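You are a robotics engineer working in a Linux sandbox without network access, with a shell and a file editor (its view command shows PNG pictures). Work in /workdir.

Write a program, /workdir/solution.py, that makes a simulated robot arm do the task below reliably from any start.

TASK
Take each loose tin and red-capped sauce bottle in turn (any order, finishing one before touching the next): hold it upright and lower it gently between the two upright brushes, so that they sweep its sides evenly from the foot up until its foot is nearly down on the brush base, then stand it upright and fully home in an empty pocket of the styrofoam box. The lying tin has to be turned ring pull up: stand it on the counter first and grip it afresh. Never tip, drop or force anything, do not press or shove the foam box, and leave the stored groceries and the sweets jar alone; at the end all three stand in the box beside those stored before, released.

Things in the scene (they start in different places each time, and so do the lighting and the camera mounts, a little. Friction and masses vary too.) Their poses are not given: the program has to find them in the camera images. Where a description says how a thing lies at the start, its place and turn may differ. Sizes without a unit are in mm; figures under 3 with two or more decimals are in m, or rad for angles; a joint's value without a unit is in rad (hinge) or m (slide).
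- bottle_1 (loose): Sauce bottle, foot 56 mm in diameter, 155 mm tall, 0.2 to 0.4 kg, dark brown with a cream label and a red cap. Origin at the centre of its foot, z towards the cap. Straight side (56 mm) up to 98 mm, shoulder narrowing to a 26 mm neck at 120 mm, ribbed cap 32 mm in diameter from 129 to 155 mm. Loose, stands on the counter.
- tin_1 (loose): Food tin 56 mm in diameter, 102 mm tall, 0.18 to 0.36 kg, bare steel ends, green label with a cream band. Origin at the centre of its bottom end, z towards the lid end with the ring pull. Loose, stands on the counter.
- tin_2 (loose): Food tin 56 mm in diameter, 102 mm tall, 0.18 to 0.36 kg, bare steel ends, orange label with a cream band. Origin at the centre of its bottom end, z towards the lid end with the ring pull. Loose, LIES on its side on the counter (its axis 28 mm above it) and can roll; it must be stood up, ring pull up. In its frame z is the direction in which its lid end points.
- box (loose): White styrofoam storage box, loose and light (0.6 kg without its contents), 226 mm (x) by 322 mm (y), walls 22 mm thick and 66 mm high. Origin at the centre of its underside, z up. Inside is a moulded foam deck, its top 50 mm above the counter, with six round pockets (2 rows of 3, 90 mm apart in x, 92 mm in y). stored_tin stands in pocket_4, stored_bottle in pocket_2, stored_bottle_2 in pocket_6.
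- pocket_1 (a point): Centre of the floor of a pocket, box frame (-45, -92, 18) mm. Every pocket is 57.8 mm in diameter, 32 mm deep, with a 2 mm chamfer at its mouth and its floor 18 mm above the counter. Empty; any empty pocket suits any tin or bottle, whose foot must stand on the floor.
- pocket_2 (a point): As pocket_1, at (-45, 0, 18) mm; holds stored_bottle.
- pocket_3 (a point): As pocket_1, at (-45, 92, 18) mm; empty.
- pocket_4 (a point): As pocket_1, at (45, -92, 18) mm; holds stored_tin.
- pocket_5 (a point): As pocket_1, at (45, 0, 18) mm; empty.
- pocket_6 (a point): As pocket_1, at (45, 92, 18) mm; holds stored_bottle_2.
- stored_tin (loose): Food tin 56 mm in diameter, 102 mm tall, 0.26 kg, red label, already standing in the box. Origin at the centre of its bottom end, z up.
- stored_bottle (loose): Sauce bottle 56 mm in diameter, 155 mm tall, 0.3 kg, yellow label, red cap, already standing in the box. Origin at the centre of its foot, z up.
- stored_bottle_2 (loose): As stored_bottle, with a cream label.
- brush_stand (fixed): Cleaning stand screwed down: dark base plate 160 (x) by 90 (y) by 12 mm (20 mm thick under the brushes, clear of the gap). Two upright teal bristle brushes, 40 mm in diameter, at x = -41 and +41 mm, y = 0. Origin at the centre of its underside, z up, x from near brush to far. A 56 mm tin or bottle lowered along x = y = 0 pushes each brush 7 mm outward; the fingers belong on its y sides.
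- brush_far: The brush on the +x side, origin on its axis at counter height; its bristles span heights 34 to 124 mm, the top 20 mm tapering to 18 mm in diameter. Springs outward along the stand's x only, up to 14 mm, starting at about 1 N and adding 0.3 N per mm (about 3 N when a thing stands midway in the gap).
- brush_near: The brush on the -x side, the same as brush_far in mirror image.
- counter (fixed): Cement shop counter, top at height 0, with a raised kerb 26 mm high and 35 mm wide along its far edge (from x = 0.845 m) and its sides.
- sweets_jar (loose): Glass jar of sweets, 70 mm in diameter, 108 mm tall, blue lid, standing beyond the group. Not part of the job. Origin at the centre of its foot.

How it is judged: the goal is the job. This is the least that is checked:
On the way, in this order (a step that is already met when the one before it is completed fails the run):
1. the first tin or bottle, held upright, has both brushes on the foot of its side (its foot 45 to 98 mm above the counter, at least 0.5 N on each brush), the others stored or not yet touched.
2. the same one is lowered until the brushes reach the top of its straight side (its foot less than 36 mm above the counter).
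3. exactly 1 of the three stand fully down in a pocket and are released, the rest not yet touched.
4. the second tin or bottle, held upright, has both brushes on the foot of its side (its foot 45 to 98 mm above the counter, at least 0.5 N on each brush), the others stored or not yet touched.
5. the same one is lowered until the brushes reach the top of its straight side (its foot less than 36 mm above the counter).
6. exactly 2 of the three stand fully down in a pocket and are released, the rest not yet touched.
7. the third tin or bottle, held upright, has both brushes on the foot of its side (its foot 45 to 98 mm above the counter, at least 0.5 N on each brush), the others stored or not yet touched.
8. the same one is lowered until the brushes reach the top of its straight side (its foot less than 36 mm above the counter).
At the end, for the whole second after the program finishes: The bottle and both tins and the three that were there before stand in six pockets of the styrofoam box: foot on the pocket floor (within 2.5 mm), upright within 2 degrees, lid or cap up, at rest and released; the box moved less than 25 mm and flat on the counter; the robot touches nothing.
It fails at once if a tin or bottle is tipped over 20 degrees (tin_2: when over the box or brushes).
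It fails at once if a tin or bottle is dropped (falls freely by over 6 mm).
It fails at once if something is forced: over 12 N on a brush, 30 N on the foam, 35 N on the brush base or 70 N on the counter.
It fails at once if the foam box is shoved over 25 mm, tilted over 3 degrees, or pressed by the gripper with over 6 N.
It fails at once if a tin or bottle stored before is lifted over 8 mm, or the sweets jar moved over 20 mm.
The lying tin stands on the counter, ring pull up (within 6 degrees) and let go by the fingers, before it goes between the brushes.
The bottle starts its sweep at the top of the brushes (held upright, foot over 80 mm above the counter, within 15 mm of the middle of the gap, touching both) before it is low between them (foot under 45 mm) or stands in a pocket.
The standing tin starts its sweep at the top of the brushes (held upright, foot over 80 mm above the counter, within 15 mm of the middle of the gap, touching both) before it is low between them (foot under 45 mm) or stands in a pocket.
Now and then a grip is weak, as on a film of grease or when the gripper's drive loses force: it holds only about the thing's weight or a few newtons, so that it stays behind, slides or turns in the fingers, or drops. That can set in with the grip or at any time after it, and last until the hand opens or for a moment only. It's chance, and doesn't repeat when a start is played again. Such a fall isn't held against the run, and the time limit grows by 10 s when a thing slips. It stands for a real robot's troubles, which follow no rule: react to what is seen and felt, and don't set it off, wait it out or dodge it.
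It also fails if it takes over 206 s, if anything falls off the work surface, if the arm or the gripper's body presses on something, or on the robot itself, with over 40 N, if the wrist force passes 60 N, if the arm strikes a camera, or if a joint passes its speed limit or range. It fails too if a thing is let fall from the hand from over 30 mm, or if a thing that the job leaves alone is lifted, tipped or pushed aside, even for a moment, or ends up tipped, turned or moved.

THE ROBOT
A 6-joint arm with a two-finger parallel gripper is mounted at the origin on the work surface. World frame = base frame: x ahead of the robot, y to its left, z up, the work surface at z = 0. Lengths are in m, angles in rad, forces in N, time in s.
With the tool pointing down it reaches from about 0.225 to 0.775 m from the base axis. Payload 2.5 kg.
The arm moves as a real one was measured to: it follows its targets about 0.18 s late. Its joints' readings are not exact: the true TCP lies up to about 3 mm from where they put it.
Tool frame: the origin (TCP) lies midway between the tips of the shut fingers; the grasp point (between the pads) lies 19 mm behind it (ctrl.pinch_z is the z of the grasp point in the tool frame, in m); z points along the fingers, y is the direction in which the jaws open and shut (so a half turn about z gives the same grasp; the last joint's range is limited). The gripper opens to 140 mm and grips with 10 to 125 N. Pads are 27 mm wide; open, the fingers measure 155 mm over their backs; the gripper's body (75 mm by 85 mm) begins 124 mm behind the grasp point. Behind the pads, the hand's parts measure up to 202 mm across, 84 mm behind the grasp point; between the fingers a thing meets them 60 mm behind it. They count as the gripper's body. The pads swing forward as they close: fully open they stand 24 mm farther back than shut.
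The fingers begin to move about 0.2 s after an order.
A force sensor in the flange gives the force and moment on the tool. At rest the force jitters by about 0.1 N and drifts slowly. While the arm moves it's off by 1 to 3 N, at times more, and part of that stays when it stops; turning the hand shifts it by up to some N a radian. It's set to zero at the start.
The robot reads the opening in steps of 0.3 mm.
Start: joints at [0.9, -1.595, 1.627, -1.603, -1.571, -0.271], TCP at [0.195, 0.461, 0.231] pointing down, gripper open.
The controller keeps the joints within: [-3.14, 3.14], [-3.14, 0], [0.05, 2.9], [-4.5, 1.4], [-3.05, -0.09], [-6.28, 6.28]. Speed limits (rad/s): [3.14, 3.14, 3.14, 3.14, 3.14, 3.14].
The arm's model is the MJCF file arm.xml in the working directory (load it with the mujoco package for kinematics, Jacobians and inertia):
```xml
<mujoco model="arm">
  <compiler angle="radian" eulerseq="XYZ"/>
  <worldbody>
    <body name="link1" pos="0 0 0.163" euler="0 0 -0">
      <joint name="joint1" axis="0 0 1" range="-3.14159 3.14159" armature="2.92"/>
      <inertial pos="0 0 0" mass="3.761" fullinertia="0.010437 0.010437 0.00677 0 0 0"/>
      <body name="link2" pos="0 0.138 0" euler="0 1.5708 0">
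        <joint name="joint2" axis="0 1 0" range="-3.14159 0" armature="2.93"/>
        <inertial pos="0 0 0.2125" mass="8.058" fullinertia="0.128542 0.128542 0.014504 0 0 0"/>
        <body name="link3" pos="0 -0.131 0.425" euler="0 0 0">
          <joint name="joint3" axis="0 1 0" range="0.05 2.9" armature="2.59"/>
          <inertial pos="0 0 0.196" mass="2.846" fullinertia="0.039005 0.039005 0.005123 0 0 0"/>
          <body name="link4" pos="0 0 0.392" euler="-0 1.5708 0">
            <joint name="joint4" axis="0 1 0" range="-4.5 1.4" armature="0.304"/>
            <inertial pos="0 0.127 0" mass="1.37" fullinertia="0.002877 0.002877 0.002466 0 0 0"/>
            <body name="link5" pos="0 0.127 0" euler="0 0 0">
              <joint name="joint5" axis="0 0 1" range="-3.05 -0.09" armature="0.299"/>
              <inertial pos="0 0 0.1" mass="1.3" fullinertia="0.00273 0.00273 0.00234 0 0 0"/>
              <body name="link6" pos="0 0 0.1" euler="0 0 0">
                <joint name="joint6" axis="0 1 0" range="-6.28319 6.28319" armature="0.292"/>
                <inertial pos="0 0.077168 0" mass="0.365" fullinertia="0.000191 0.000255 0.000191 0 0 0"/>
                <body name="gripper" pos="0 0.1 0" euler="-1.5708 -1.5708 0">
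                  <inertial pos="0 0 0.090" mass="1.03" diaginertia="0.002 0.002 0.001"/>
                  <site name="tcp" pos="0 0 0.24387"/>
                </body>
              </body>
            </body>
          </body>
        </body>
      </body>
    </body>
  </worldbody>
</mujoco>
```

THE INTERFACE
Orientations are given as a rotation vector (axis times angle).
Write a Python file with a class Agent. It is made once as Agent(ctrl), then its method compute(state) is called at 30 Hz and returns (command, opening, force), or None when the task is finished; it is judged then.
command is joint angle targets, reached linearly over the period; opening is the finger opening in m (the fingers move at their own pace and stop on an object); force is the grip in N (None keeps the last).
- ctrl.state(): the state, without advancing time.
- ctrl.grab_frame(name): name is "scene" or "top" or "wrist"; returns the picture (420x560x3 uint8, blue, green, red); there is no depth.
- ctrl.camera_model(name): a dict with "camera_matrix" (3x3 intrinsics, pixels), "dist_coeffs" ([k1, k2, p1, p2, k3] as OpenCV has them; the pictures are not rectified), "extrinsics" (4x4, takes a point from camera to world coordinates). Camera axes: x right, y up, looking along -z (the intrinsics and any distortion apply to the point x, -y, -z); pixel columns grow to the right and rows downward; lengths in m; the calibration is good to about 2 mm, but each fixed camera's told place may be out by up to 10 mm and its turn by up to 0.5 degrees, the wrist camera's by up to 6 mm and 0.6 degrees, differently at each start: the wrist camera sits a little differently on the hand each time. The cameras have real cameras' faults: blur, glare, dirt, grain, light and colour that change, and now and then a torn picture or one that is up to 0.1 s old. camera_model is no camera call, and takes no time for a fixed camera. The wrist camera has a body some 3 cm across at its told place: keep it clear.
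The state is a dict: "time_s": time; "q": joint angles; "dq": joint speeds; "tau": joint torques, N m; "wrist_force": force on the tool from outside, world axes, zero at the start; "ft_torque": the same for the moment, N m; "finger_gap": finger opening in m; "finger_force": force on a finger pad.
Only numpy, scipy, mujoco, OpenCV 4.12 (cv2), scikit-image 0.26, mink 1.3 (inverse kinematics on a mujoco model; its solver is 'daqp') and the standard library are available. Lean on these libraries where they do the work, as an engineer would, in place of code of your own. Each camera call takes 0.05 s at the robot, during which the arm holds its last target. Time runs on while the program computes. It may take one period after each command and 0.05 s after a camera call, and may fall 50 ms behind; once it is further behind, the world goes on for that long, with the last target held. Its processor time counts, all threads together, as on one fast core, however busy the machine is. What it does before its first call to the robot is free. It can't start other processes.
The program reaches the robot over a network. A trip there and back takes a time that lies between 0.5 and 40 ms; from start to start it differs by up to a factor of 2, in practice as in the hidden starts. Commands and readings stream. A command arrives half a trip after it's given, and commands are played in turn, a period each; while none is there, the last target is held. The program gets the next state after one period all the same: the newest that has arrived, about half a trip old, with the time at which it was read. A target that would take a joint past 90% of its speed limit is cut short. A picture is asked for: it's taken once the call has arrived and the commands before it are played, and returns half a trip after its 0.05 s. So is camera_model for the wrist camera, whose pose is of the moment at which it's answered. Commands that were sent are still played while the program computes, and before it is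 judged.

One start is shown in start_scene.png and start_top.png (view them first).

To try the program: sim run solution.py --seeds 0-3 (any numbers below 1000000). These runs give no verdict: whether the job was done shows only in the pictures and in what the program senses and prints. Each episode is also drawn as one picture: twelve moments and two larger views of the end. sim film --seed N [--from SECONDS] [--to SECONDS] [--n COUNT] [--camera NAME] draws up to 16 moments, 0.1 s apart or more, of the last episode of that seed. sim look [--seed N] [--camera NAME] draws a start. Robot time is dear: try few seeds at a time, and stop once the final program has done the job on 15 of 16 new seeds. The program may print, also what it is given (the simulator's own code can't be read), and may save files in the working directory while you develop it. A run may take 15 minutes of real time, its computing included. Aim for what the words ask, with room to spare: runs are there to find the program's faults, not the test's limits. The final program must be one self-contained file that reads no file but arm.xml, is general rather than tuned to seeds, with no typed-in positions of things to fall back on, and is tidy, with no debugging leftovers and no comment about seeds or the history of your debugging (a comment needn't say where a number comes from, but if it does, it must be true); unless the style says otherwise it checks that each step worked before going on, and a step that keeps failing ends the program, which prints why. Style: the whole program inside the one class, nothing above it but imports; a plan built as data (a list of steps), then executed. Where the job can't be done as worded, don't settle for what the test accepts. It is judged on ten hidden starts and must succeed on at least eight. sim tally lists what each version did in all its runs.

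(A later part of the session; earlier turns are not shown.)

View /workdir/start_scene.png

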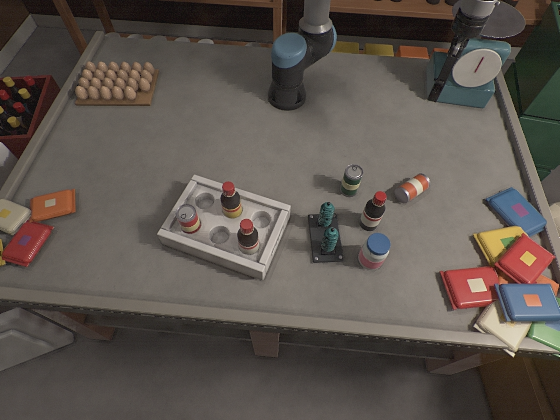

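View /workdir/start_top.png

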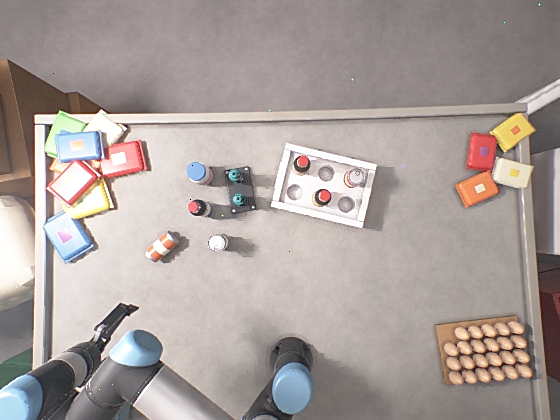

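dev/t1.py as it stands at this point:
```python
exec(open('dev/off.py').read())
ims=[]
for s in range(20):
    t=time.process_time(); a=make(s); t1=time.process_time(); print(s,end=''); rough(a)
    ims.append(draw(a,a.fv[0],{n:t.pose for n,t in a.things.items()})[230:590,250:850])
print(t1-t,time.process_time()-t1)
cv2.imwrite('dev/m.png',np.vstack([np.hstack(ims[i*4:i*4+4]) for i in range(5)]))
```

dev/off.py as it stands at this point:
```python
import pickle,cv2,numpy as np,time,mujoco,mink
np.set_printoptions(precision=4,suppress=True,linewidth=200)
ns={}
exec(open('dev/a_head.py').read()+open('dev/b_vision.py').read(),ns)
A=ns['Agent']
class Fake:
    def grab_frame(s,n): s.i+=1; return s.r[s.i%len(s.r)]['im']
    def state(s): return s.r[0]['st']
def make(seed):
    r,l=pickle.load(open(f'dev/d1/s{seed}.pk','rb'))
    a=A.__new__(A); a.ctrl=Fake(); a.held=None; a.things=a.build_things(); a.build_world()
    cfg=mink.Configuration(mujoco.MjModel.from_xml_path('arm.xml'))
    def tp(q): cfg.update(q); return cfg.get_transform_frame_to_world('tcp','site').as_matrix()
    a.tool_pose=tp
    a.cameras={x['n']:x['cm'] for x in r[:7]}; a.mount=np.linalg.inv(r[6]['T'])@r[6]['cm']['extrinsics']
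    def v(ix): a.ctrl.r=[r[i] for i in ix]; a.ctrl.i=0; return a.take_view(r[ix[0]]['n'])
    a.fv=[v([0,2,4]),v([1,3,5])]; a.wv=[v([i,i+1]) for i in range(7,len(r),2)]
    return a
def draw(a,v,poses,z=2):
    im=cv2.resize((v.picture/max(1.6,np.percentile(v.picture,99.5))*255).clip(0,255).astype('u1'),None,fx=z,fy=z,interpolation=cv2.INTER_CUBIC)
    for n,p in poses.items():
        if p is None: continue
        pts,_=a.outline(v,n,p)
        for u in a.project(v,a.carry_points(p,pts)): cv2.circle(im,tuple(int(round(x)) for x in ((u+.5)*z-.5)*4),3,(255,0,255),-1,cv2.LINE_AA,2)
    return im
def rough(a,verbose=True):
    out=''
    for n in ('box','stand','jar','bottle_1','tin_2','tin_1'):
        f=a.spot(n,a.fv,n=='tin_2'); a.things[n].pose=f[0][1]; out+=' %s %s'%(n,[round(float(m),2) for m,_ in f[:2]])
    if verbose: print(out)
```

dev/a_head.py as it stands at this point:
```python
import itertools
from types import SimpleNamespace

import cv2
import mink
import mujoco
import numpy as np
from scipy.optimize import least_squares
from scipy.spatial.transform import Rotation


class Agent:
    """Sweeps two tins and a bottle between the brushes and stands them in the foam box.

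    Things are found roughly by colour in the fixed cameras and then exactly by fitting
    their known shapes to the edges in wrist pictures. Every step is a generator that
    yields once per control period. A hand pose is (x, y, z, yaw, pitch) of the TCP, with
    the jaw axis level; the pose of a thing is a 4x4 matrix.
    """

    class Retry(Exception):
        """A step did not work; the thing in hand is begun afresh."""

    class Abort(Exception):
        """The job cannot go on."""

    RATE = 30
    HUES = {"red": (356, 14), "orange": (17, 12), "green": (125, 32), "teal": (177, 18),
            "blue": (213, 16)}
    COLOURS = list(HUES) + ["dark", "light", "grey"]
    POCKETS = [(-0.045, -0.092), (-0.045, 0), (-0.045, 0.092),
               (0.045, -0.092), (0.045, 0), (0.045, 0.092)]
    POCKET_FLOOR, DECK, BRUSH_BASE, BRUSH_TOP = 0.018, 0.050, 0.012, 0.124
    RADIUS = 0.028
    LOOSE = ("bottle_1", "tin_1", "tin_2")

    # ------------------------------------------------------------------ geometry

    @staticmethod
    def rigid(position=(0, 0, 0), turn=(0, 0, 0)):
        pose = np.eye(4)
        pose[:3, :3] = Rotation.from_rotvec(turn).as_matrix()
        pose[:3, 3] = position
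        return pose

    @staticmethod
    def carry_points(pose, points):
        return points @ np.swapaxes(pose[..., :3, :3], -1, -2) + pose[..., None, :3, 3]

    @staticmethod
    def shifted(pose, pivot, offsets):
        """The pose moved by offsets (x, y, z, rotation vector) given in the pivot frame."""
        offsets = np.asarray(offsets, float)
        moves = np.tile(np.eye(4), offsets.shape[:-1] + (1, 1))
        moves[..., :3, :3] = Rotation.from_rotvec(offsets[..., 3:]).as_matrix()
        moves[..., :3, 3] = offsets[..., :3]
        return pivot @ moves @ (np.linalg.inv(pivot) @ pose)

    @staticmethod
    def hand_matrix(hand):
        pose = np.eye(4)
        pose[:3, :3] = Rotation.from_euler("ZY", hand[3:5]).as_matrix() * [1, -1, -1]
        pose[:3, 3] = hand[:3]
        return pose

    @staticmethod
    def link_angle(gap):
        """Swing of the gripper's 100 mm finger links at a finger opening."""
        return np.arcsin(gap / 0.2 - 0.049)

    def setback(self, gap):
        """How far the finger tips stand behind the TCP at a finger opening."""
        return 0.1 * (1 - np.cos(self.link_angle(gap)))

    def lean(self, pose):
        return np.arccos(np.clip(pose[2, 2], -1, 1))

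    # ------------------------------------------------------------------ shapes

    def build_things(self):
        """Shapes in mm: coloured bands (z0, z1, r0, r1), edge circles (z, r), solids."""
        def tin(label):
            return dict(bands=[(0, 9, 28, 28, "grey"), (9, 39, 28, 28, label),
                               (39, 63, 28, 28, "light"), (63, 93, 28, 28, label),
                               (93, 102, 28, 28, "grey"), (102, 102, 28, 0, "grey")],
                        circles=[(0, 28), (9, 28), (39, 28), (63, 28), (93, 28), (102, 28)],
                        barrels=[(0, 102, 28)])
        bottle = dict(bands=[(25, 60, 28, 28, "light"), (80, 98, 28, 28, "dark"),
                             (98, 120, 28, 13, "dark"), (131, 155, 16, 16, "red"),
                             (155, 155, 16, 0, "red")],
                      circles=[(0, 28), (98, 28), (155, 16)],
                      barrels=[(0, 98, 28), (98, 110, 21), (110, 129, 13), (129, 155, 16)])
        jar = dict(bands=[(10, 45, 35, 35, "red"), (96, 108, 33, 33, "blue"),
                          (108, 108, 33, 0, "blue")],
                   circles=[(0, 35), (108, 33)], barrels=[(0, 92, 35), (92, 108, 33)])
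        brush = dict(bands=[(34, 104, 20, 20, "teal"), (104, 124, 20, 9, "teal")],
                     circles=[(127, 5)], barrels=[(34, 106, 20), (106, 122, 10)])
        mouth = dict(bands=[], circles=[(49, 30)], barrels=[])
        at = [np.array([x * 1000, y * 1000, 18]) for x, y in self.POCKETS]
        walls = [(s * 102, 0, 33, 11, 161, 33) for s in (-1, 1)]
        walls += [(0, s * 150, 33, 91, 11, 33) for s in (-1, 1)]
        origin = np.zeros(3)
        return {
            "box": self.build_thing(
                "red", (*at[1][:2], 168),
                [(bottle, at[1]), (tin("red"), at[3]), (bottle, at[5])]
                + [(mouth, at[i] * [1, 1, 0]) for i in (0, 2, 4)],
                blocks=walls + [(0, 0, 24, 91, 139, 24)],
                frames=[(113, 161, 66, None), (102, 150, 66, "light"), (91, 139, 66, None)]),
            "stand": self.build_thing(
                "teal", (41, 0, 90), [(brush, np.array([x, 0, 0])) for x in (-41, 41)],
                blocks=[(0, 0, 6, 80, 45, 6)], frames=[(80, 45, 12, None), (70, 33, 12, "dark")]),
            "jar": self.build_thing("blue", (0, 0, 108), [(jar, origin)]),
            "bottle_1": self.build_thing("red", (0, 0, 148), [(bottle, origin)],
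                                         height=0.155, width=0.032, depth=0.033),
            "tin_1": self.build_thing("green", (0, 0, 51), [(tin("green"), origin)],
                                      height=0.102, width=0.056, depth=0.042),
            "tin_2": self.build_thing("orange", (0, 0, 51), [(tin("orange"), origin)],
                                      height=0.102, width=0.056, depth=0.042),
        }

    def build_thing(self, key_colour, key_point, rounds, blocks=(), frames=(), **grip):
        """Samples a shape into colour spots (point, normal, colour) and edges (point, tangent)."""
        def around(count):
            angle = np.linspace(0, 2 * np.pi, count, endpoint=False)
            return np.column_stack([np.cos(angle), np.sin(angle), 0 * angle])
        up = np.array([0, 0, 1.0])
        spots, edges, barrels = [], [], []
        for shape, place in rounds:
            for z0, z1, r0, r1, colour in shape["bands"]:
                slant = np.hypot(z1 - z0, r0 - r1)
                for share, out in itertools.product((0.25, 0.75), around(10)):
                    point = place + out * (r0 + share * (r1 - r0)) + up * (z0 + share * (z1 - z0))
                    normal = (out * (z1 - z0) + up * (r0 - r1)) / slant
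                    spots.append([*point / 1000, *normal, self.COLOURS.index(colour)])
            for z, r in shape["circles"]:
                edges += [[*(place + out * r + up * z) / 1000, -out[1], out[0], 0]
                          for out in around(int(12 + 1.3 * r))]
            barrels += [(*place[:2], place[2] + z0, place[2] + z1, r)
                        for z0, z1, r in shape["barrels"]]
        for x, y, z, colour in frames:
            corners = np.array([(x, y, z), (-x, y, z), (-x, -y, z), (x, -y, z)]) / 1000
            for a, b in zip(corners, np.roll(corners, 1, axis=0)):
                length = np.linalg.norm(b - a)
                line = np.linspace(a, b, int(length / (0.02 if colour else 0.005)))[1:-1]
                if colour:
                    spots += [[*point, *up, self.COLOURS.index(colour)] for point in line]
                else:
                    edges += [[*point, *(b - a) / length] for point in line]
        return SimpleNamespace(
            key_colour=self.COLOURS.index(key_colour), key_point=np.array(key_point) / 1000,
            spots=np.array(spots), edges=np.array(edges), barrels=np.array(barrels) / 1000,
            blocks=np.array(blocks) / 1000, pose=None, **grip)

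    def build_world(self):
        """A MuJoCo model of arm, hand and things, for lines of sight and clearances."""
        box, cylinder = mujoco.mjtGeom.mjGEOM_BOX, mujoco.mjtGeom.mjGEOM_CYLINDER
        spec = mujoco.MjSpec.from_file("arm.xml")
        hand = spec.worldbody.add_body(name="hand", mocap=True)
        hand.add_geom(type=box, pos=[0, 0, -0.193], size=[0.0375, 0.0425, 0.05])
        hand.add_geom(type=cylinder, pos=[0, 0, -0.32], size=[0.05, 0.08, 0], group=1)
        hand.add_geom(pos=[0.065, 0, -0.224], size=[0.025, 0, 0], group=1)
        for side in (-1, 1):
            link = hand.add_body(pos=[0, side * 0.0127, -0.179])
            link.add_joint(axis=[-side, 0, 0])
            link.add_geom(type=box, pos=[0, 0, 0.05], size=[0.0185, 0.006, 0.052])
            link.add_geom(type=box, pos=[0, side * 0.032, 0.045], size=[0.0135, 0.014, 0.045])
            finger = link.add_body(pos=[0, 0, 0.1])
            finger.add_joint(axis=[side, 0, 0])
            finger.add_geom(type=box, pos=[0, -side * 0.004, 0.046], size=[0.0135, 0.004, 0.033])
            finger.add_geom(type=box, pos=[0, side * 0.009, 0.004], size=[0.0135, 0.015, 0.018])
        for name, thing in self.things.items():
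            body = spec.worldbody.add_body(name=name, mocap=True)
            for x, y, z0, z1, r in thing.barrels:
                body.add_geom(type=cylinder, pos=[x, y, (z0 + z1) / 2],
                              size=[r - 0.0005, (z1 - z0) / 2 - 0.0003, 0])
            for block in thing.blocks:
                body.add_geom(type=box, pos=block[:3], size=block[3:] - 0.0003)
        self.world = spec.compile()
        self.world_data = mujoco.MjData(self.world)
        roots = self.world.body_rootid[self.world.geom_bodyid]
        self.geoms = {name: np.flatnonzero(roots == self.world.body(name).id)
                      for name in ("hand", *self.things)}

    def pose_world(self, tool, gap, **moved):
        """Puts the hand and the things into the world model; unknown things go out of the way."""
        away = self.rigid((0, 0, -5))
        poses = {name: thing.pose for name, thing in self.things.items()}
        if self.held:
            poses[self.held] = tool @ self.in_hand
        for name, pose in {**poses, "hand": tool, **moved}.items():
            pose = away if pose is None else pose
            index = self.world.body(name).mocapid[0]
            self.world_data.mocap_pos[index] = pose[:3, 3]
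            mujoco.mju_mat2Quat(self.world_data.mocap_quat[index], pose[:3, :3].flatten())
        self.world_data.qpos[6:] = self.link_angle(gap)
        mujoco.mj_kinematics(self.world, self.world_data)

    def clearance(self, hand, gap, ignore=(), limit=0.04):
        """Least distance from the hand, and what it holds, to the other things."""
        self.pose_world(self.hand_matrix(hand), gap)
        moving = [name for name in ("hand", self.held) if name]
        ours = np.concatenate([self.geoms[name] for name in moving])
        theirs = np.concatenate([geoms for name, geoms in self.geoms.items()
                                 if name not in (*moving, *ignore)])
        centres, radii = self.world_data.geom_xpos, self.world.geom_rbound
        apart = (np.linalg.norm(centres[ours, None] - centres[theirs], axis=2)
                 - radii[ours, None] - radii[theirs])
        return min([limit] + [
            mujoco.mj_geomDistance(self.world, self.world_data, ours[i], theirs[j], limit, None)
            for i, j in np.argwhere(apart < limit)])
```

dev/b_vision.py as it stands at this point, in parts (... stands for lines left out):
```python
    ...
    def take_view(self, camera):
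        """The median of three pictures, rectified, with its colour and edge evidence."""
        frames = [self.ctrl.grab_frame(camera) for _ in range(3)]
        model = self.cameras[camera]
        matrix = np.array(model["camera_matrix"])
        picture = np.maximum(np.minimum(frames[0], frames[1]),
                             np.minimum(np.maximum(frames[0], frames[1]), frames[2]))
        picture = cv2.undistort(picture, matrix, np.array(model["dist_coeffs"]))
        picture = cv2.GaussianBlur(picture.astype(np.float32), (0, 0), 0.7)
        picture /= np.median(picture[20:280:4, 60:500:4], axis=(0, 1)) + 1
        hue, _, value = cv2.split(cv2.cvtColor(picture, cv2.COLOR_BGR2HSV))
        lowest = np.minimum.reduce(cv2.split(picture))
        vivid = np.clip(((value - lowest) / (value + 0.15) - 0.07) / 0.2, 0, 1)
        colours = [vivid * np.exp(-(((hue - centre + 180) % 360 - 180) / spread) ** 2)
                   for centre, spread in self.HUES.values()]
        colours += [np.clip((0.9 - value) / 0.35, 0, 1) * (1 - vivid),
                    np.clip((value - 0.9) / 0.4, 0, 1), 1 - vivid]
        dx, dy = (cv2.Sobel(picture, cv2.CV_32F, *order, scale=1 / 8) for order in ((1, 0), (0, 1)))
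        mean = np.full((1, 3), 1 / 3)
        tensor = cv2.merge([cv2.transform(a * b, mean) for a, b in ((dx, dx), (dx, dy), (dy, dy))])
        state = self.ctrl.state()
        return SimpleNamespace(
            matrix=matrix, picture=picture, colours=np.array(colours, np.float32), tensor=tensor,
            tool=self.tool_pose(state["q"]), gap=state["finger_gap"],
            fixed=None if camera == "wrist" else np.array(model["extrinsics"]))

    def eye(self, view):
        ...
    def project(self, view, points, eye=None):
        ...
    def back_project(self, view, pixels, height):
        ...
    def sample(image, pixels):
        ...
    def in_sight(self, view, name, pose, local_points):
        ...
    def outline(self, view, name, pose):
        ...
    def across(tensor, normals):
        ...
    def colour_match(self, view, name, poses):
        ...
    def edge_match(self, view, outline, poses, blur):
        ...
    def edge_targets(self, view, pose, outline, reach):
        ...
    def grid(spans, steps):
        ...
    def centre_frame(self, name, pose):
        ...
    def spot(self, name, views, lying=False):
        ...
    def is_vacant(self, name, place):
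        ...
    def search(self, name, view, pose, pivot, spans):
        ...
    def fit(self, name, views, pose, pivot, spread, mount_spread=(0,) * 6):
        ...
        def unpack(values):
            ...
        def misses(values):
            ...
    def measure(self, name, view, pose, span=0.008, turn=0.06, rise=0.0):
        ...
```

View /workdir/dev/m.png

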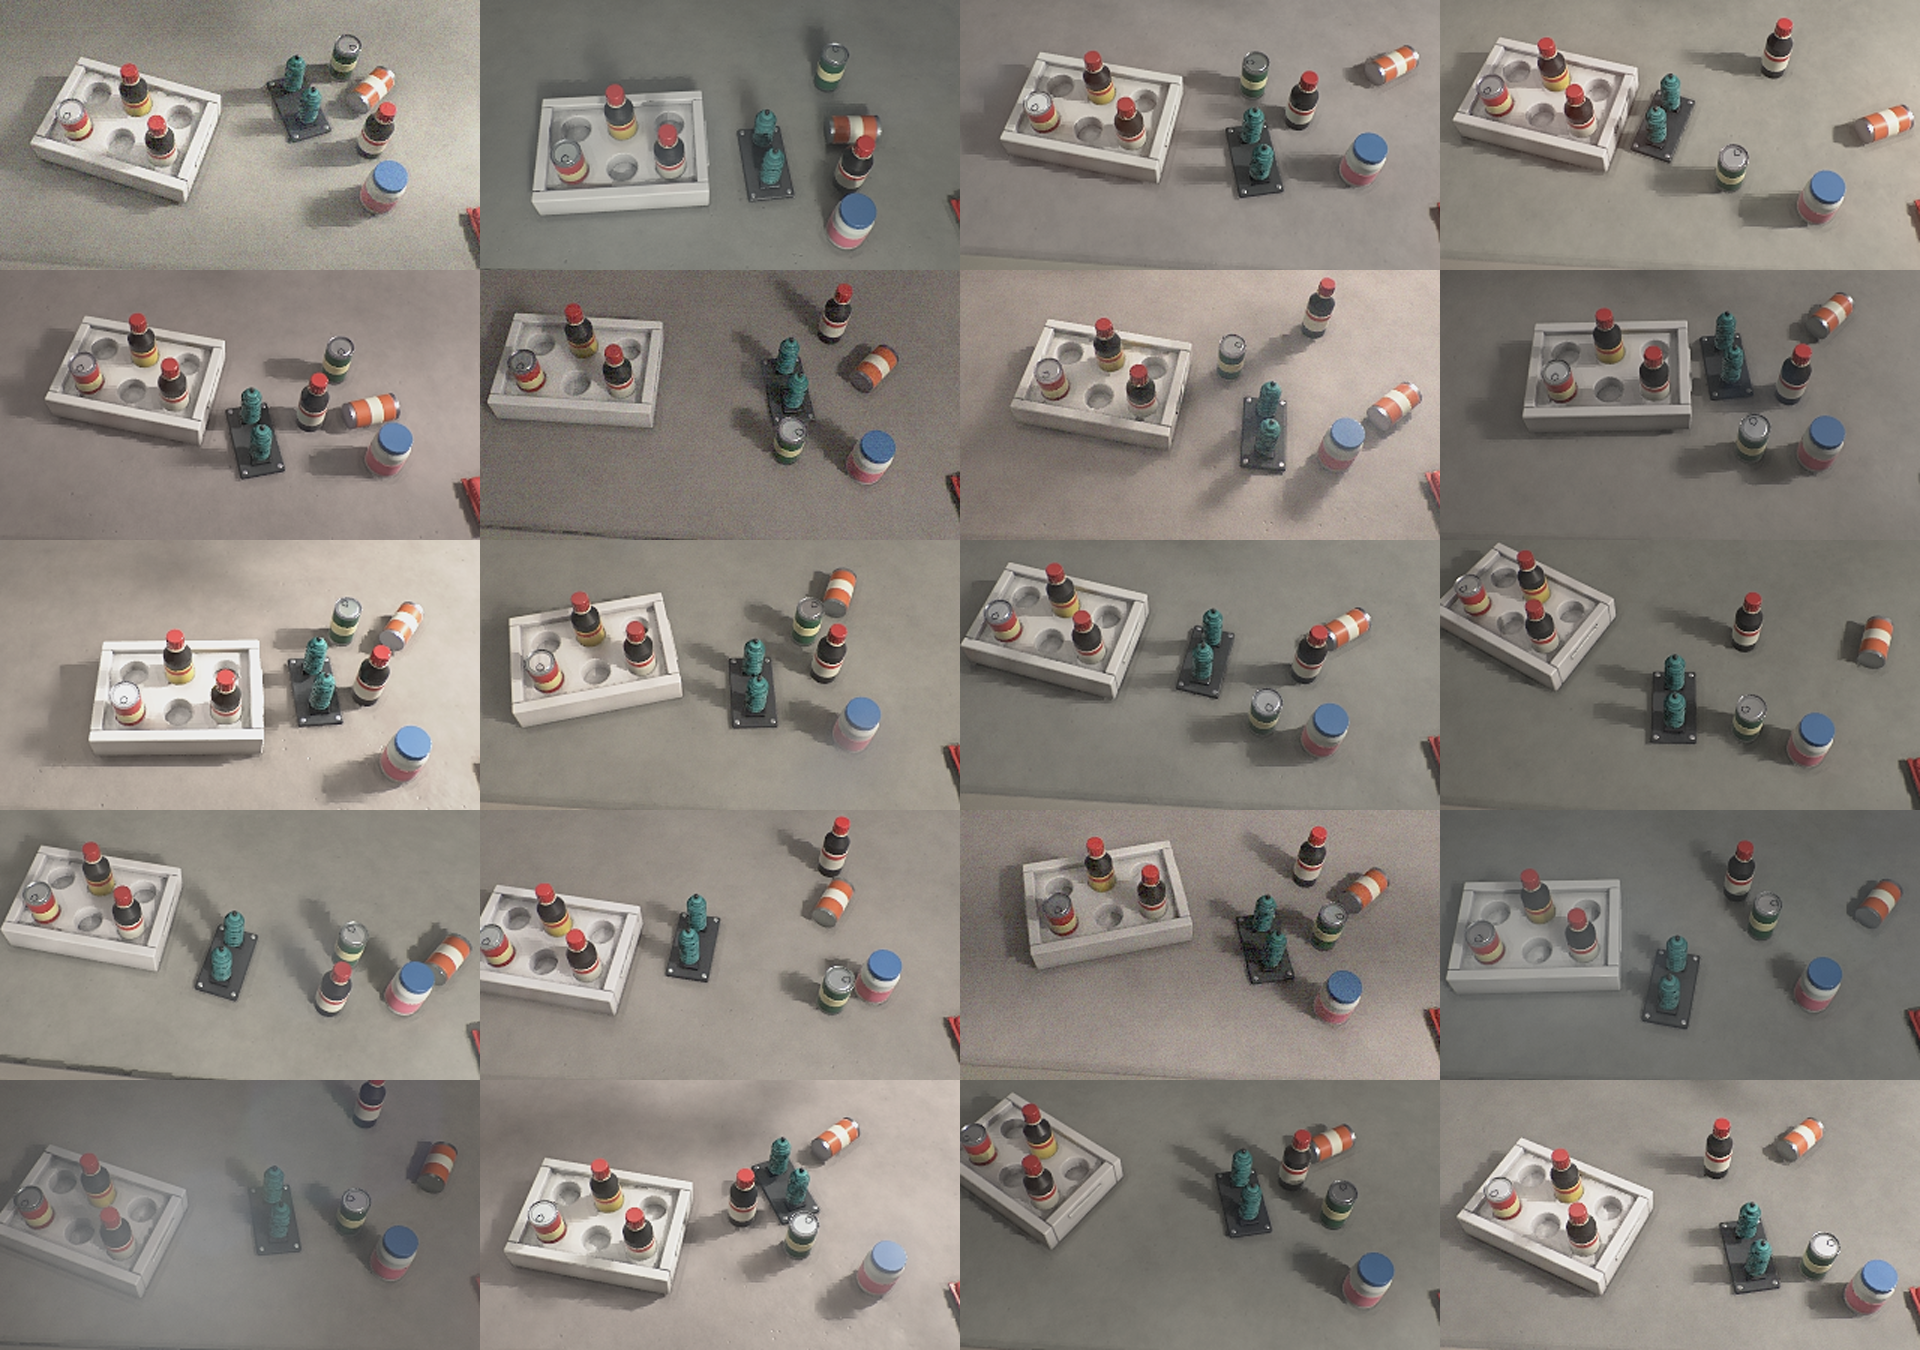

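```bash
cd /workdir; cat > dev/t2.py <<'E'
exec(open('dev/off.py').read())
rows=[]
for s,(x,y) in {6:(311,187),0:(361,167),16:(364,217),8:(360,185),18:(383,213)}.items():
    a=make(s); v=a.fv[1]; c=v.picture[y-20:y+20,x-20:x+20]
    print(s); h=cv2.cvtColor(c,cv2.COLOR_BGR2HSV)
    print(h[18:38,19].T.round(2))
    z=lambda i:cv2.resize((i*255).clip(0,255).astype('u1'),None,fx=8,fy=8,interpolation=0)
    rows.append(np.vstack([z(c/1.8),z(cv2.merge([v.colours[2][y-20:y+20,x-20:x+20]]*3))]))
cv2.imwrite('dev/m.png',np.hstack(rows))
E
python dev/t2.py
```

View /workdir/dev/m.png

```text
6
[[210.73 219.98 221.63 212.3  199.77 188.13 183.95 184.41 137.98  79.03  63.59  59.93  73.86 147.68 181.4  182.42 185.15 197.58 214.41 226.36]
 [  0.09   0.1    0.11   0.14   0.19   0.2    0.19   0.16   0.08   0.1    0.13   0.12   0.09   0.07   0.15   0.2    0.21   0.17   0.12   0.09]
 [  1.17   1.06   0.97   0.81   0.62   0.57   0.58   0.59   0.74   0.88   0.89   0.87   0.84   0.72   0.59   0.58   0.57   0.6    0.72   0.75]]
0
[[218.14 210.12 187.24 171.8  159.26 158.14 145.75 105.59  74.82  62.27  59.17  62.97  76.78 133.97 161.85 164.83 162.19 161.02 193.21 241.89]
 [  0.1    0.1    0.13   0.18   0.21   0.21   0.21   0.17   0.16   0.18   0.16   0.14   0.11   0.09   0.19   0.21   0.16   0.11   0.05   0.02]
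 [  1.09   0.85   0.71   0.59   0.55   0.51   0.47   0.67   1.1    1.04   0.98   1.04   0.99   0.72   0.65   0.66   0.67   0.71   0.78   0.93]]
16
[[212.46 205.44 196.53 184.65 176.91 174.03 170.92 156.14 103.95  68.69  59.98  58.21  62.26  84.02 145.42 170.93 181.85 187.52 193.34 199.58]
 [  0.07   0.08   0.09   0.12   0.14   0.15   0.15   0.14   0.1    0.12   0.14   0.15   0.12   0.1    0.1    0.13   0.12   0.11   0.09   0.07]
 [  1.32   1.2    0.94   0.83   0.79   0.77   0.77   0.8    0.97   1.23   1.27   1.27   1.24   1.06   0.82   0.75   0.72   0.72   0.77   0.79]]
8
[[170.54 158.36 153.65 147.99 124.95  88.97  71.38  65.42  65.23  69.26  86.14 124.23 147.88 150.07 150.48 157.22 186.05 212.9  208.02 195.78]
 [  0.23   0.32   0.33   0.29   0.19   0.16   0.16   0.18   0.18   0.16   0.14   0.15   0.23   0.24   0.24   0.18   0.09   0.06   0.04   0.03]
 [  0.59   0.48   0.46   0.47   0.56   0.87   1.05   1.     0.97   0.98   0.89   0.58   0.51   0.53   0.53   0.55   0.66   0.8    1.12   1.23]]
18
[[214.15 192.09 164.61 154.73 153.47 151.18 135.72  91.9   65.76  54.9   53.09  57.71  82.65 132.44 150.25 153.79 158.35 171.55 195.64 198.07]
 [  0.08   0.09   0.14   0.22   0.25   0.26   0.22   0.17   0.16   0.19   0.19   0.16   0.15   0.19   0.26   0.25   0.19   0.1    0.06   0.03]
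 [  0.86   0.77   0.69   0.61   0.6    0.6    0.64   0.91   1.34   1.42   1.45   1.41   1.13   0.81   0.77   0.79   0.78   0.79   0.95   1.1 ]]
```

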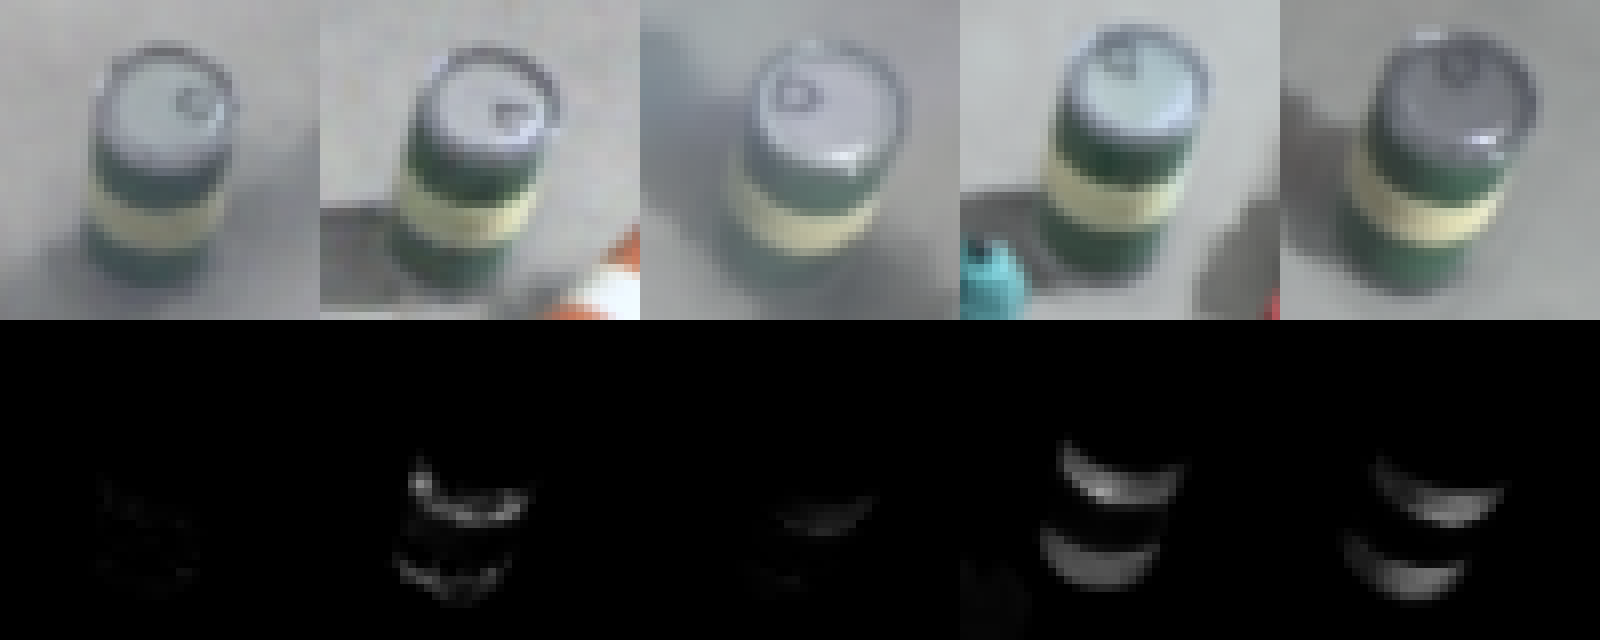

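```bash
cd /workdir; python - <<'E'
import re
p='dev/a_head.py'; s=open(p).read()
s=s.replace('''    HUES = {"red": (356, 14), "orange": (17, 12), "green": (125, 32), "teal": (177, 18),
            "blue": (213, 16)}
''','''    # hue and its spread in degrees, and the saturation that counts in full
    HUES = {"red": (354, 16, 0.27), "orange": (16, 13, 0.27), "cream": (58, 22, 0.12),
            "green": (155, 35, 0.16), "teal": (180, 18, 0.30), "blue": (214, 16, 0.27)}
''')
s=s.replace('def tin(label):','def tin(label, band):').replace('(39, 63, 28, 28, "light")','(39, 63, 28, 28, band)')
s=s.replace('tin("red")','tin("red", "cream")').replace('tin("green")','tin("green", "cream")').replace('tin("orange")','tin("orange", "light")')
open(p,'w').write(s)
p='dev/b_vision.py'; s=open(p).read()
s=s.replace('''        vivid = np.clip(((value - lowest) / (value + 0.15) - 0.07) / 0.2, 0, 1)
        colours = [vivid * np.exp(-(((hue - centre + 180) % 360 - 180) / spread) ** 2)
                   for centre, spread in self.HUES.values()]
''','''        saturation = (value - lowest) / (value + 0.15)
        vivid = np.clip((saturation - 0.1) / 0.2, 0, 1)
        colours = [np.clip(1.4 * saturation / full - 0.4, 0, 1)
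                   * np.exp(-((np.abs(np.abs(hue - centre) - 180) - 180) / spread) ** 2)
                   for centre, spread, full in self.HUES.values()]
''')
open(p,'w').write(s)
E
python dev/t1.py
```

View /workdir/dev/m.png

```text
0 box [0.68, 0.52] stand [0.6, 0.4] jar [0.78, 0.39] bottle_1 [0.71, 0.4] tin_2 [0.82, 0.48] tin_1 [0.36, 0.28]
1 box [0.62, 0.49] stand [0.58, 0.1] jar [0.83, 0.42] bottle_1 [0.66, 0.43] tin_2 [0.62, 0.5] tin_1 [0.48, 0.21]
2 box [0.72, 0.51] stand [0.8, 0.09] jar [0.79, 0.45] bottle_1 [0.68, 0.46] tin_2 [0.72, 0.58] tin_1 [0.41, 0.22]
3 box [0.7, 0.5] stand [0.74, 0.08] jar [0.77, 0.31] bottle_1 [0.72, 0.38] tin_2 [0.73, 0.58] tin_1 [0.31]
4 box [0.68, 0.52] stand [0.81, 0.09] jar [0.88, 0.36] bottle_1 [0.64, 0.36] tin_2 [0.81, 0.6] tin_1 [0.38, 0.18]
5 box [0.76, 0.55] stand [0.75, 0.11] jar [0.67, 0.43] bottle_1 [0.75, 0.41] tin_2 [0.87, 0.58] tin_1 [0.36, 0.3]
6 box [0.73, 0.54] stand [0.61, 0.33] jar [0.58, 0.4] bottle_1 [0.74, 0.45] tin_2 [0.88, 0.57] tin_1 [0.26, 0.18]
7 box [0.74, 0.53] stand [0.73, 0.09] jar [0.8, 0.41] bottle_1 [0.66, 0.39] tin_2 [0.81, 0.57] tin_1 [0.29, 0.27]
8 box [0.65, 0.52] stand [0.73, 0.38] jar [0.78, 0.36] bottle_1 [0.75, 0.31] tin_2 [0.81, 0.56] tin_1 [0.45, 0.27]
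9 box [0.61, 0.51] stand [0.7, 0.1] jar [0.36, 0.35] bottle_1 [0.63, 0.3] tin_2 [0.74, 0.46] tin_1 [0.41, 0.2]
10 box [0.74, 0.54] stand [0.79, 0.1] jar [0.81, 0.34] bottle_1 [0.67, 0.32] tin_2 [0.71, 0.56] tin_1 [0.26, 0.12]
11 box [0.6, 0.47] stand [0.7, 0.12] jar [0.57, 0.29] bottle_1 [0.59, 0.3] tin_2 [0.63, 0.47] tin_1 [0.35, 0.12]
12 box [0.71, 0.52] stand [0.76, 0.1] jar [0.82, 0.42] bottle_1 [0.67, 0.48] tin_2 [0.81, 0.56] tin_1 [0.29]
13 box [0.81, 0.56] stand [0.78] jar [0.73, 0.47] bottle_1 [0.76, 0.36] tin_2 [0.92, 0.58] tin_1 [0.39, 0.14]
14 box [0.68, 0.52] stand [0.72, 0.11] jar [0.69, 0.45] bottle_1 [0.68, 0.45] tin_2 [0.9, 0.56] tin_1 [0.29, 0.18]
15 box [0.68, 0.5] stand [0.7, 0.09] jar [0.77, 0.44] bottle_1 [0.68, 0.43] tin_2 [0.9, 0.54] tin_1 [0.4, 0.18]
16 box [0.64, 0.46] stand [0.49, 0.08] jar [0.73, 0.34] bottle_1 [0.67, 0.38] tin_2 [0.8, 0.5] tin_1 [0.28, 0.14]
17 box [0.78, 0.55] stand [0.69, 0.2] jar [0.69, 0.35] bottle_1 [0.69, 0.35] tin_2 [0.64, 0.57] tin_1 [0.32, 0.13]
18 box [0.66, 0.53] stand [0.76, 0.12] jar [0.58, 0.37] bottle_1 [0.64, 0.48] tin_2 [0.69, 0.57] tin_1 [0.4]
19 box [0.7, 0.55] stand [0.71] jar [0.86, 0.44] bottle_1 [0.7, 0.3] tin_2 [0.84, 0.58] tin_1 [0.33, 0.11]
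0.12338294099999914 0.5300233940000005
```

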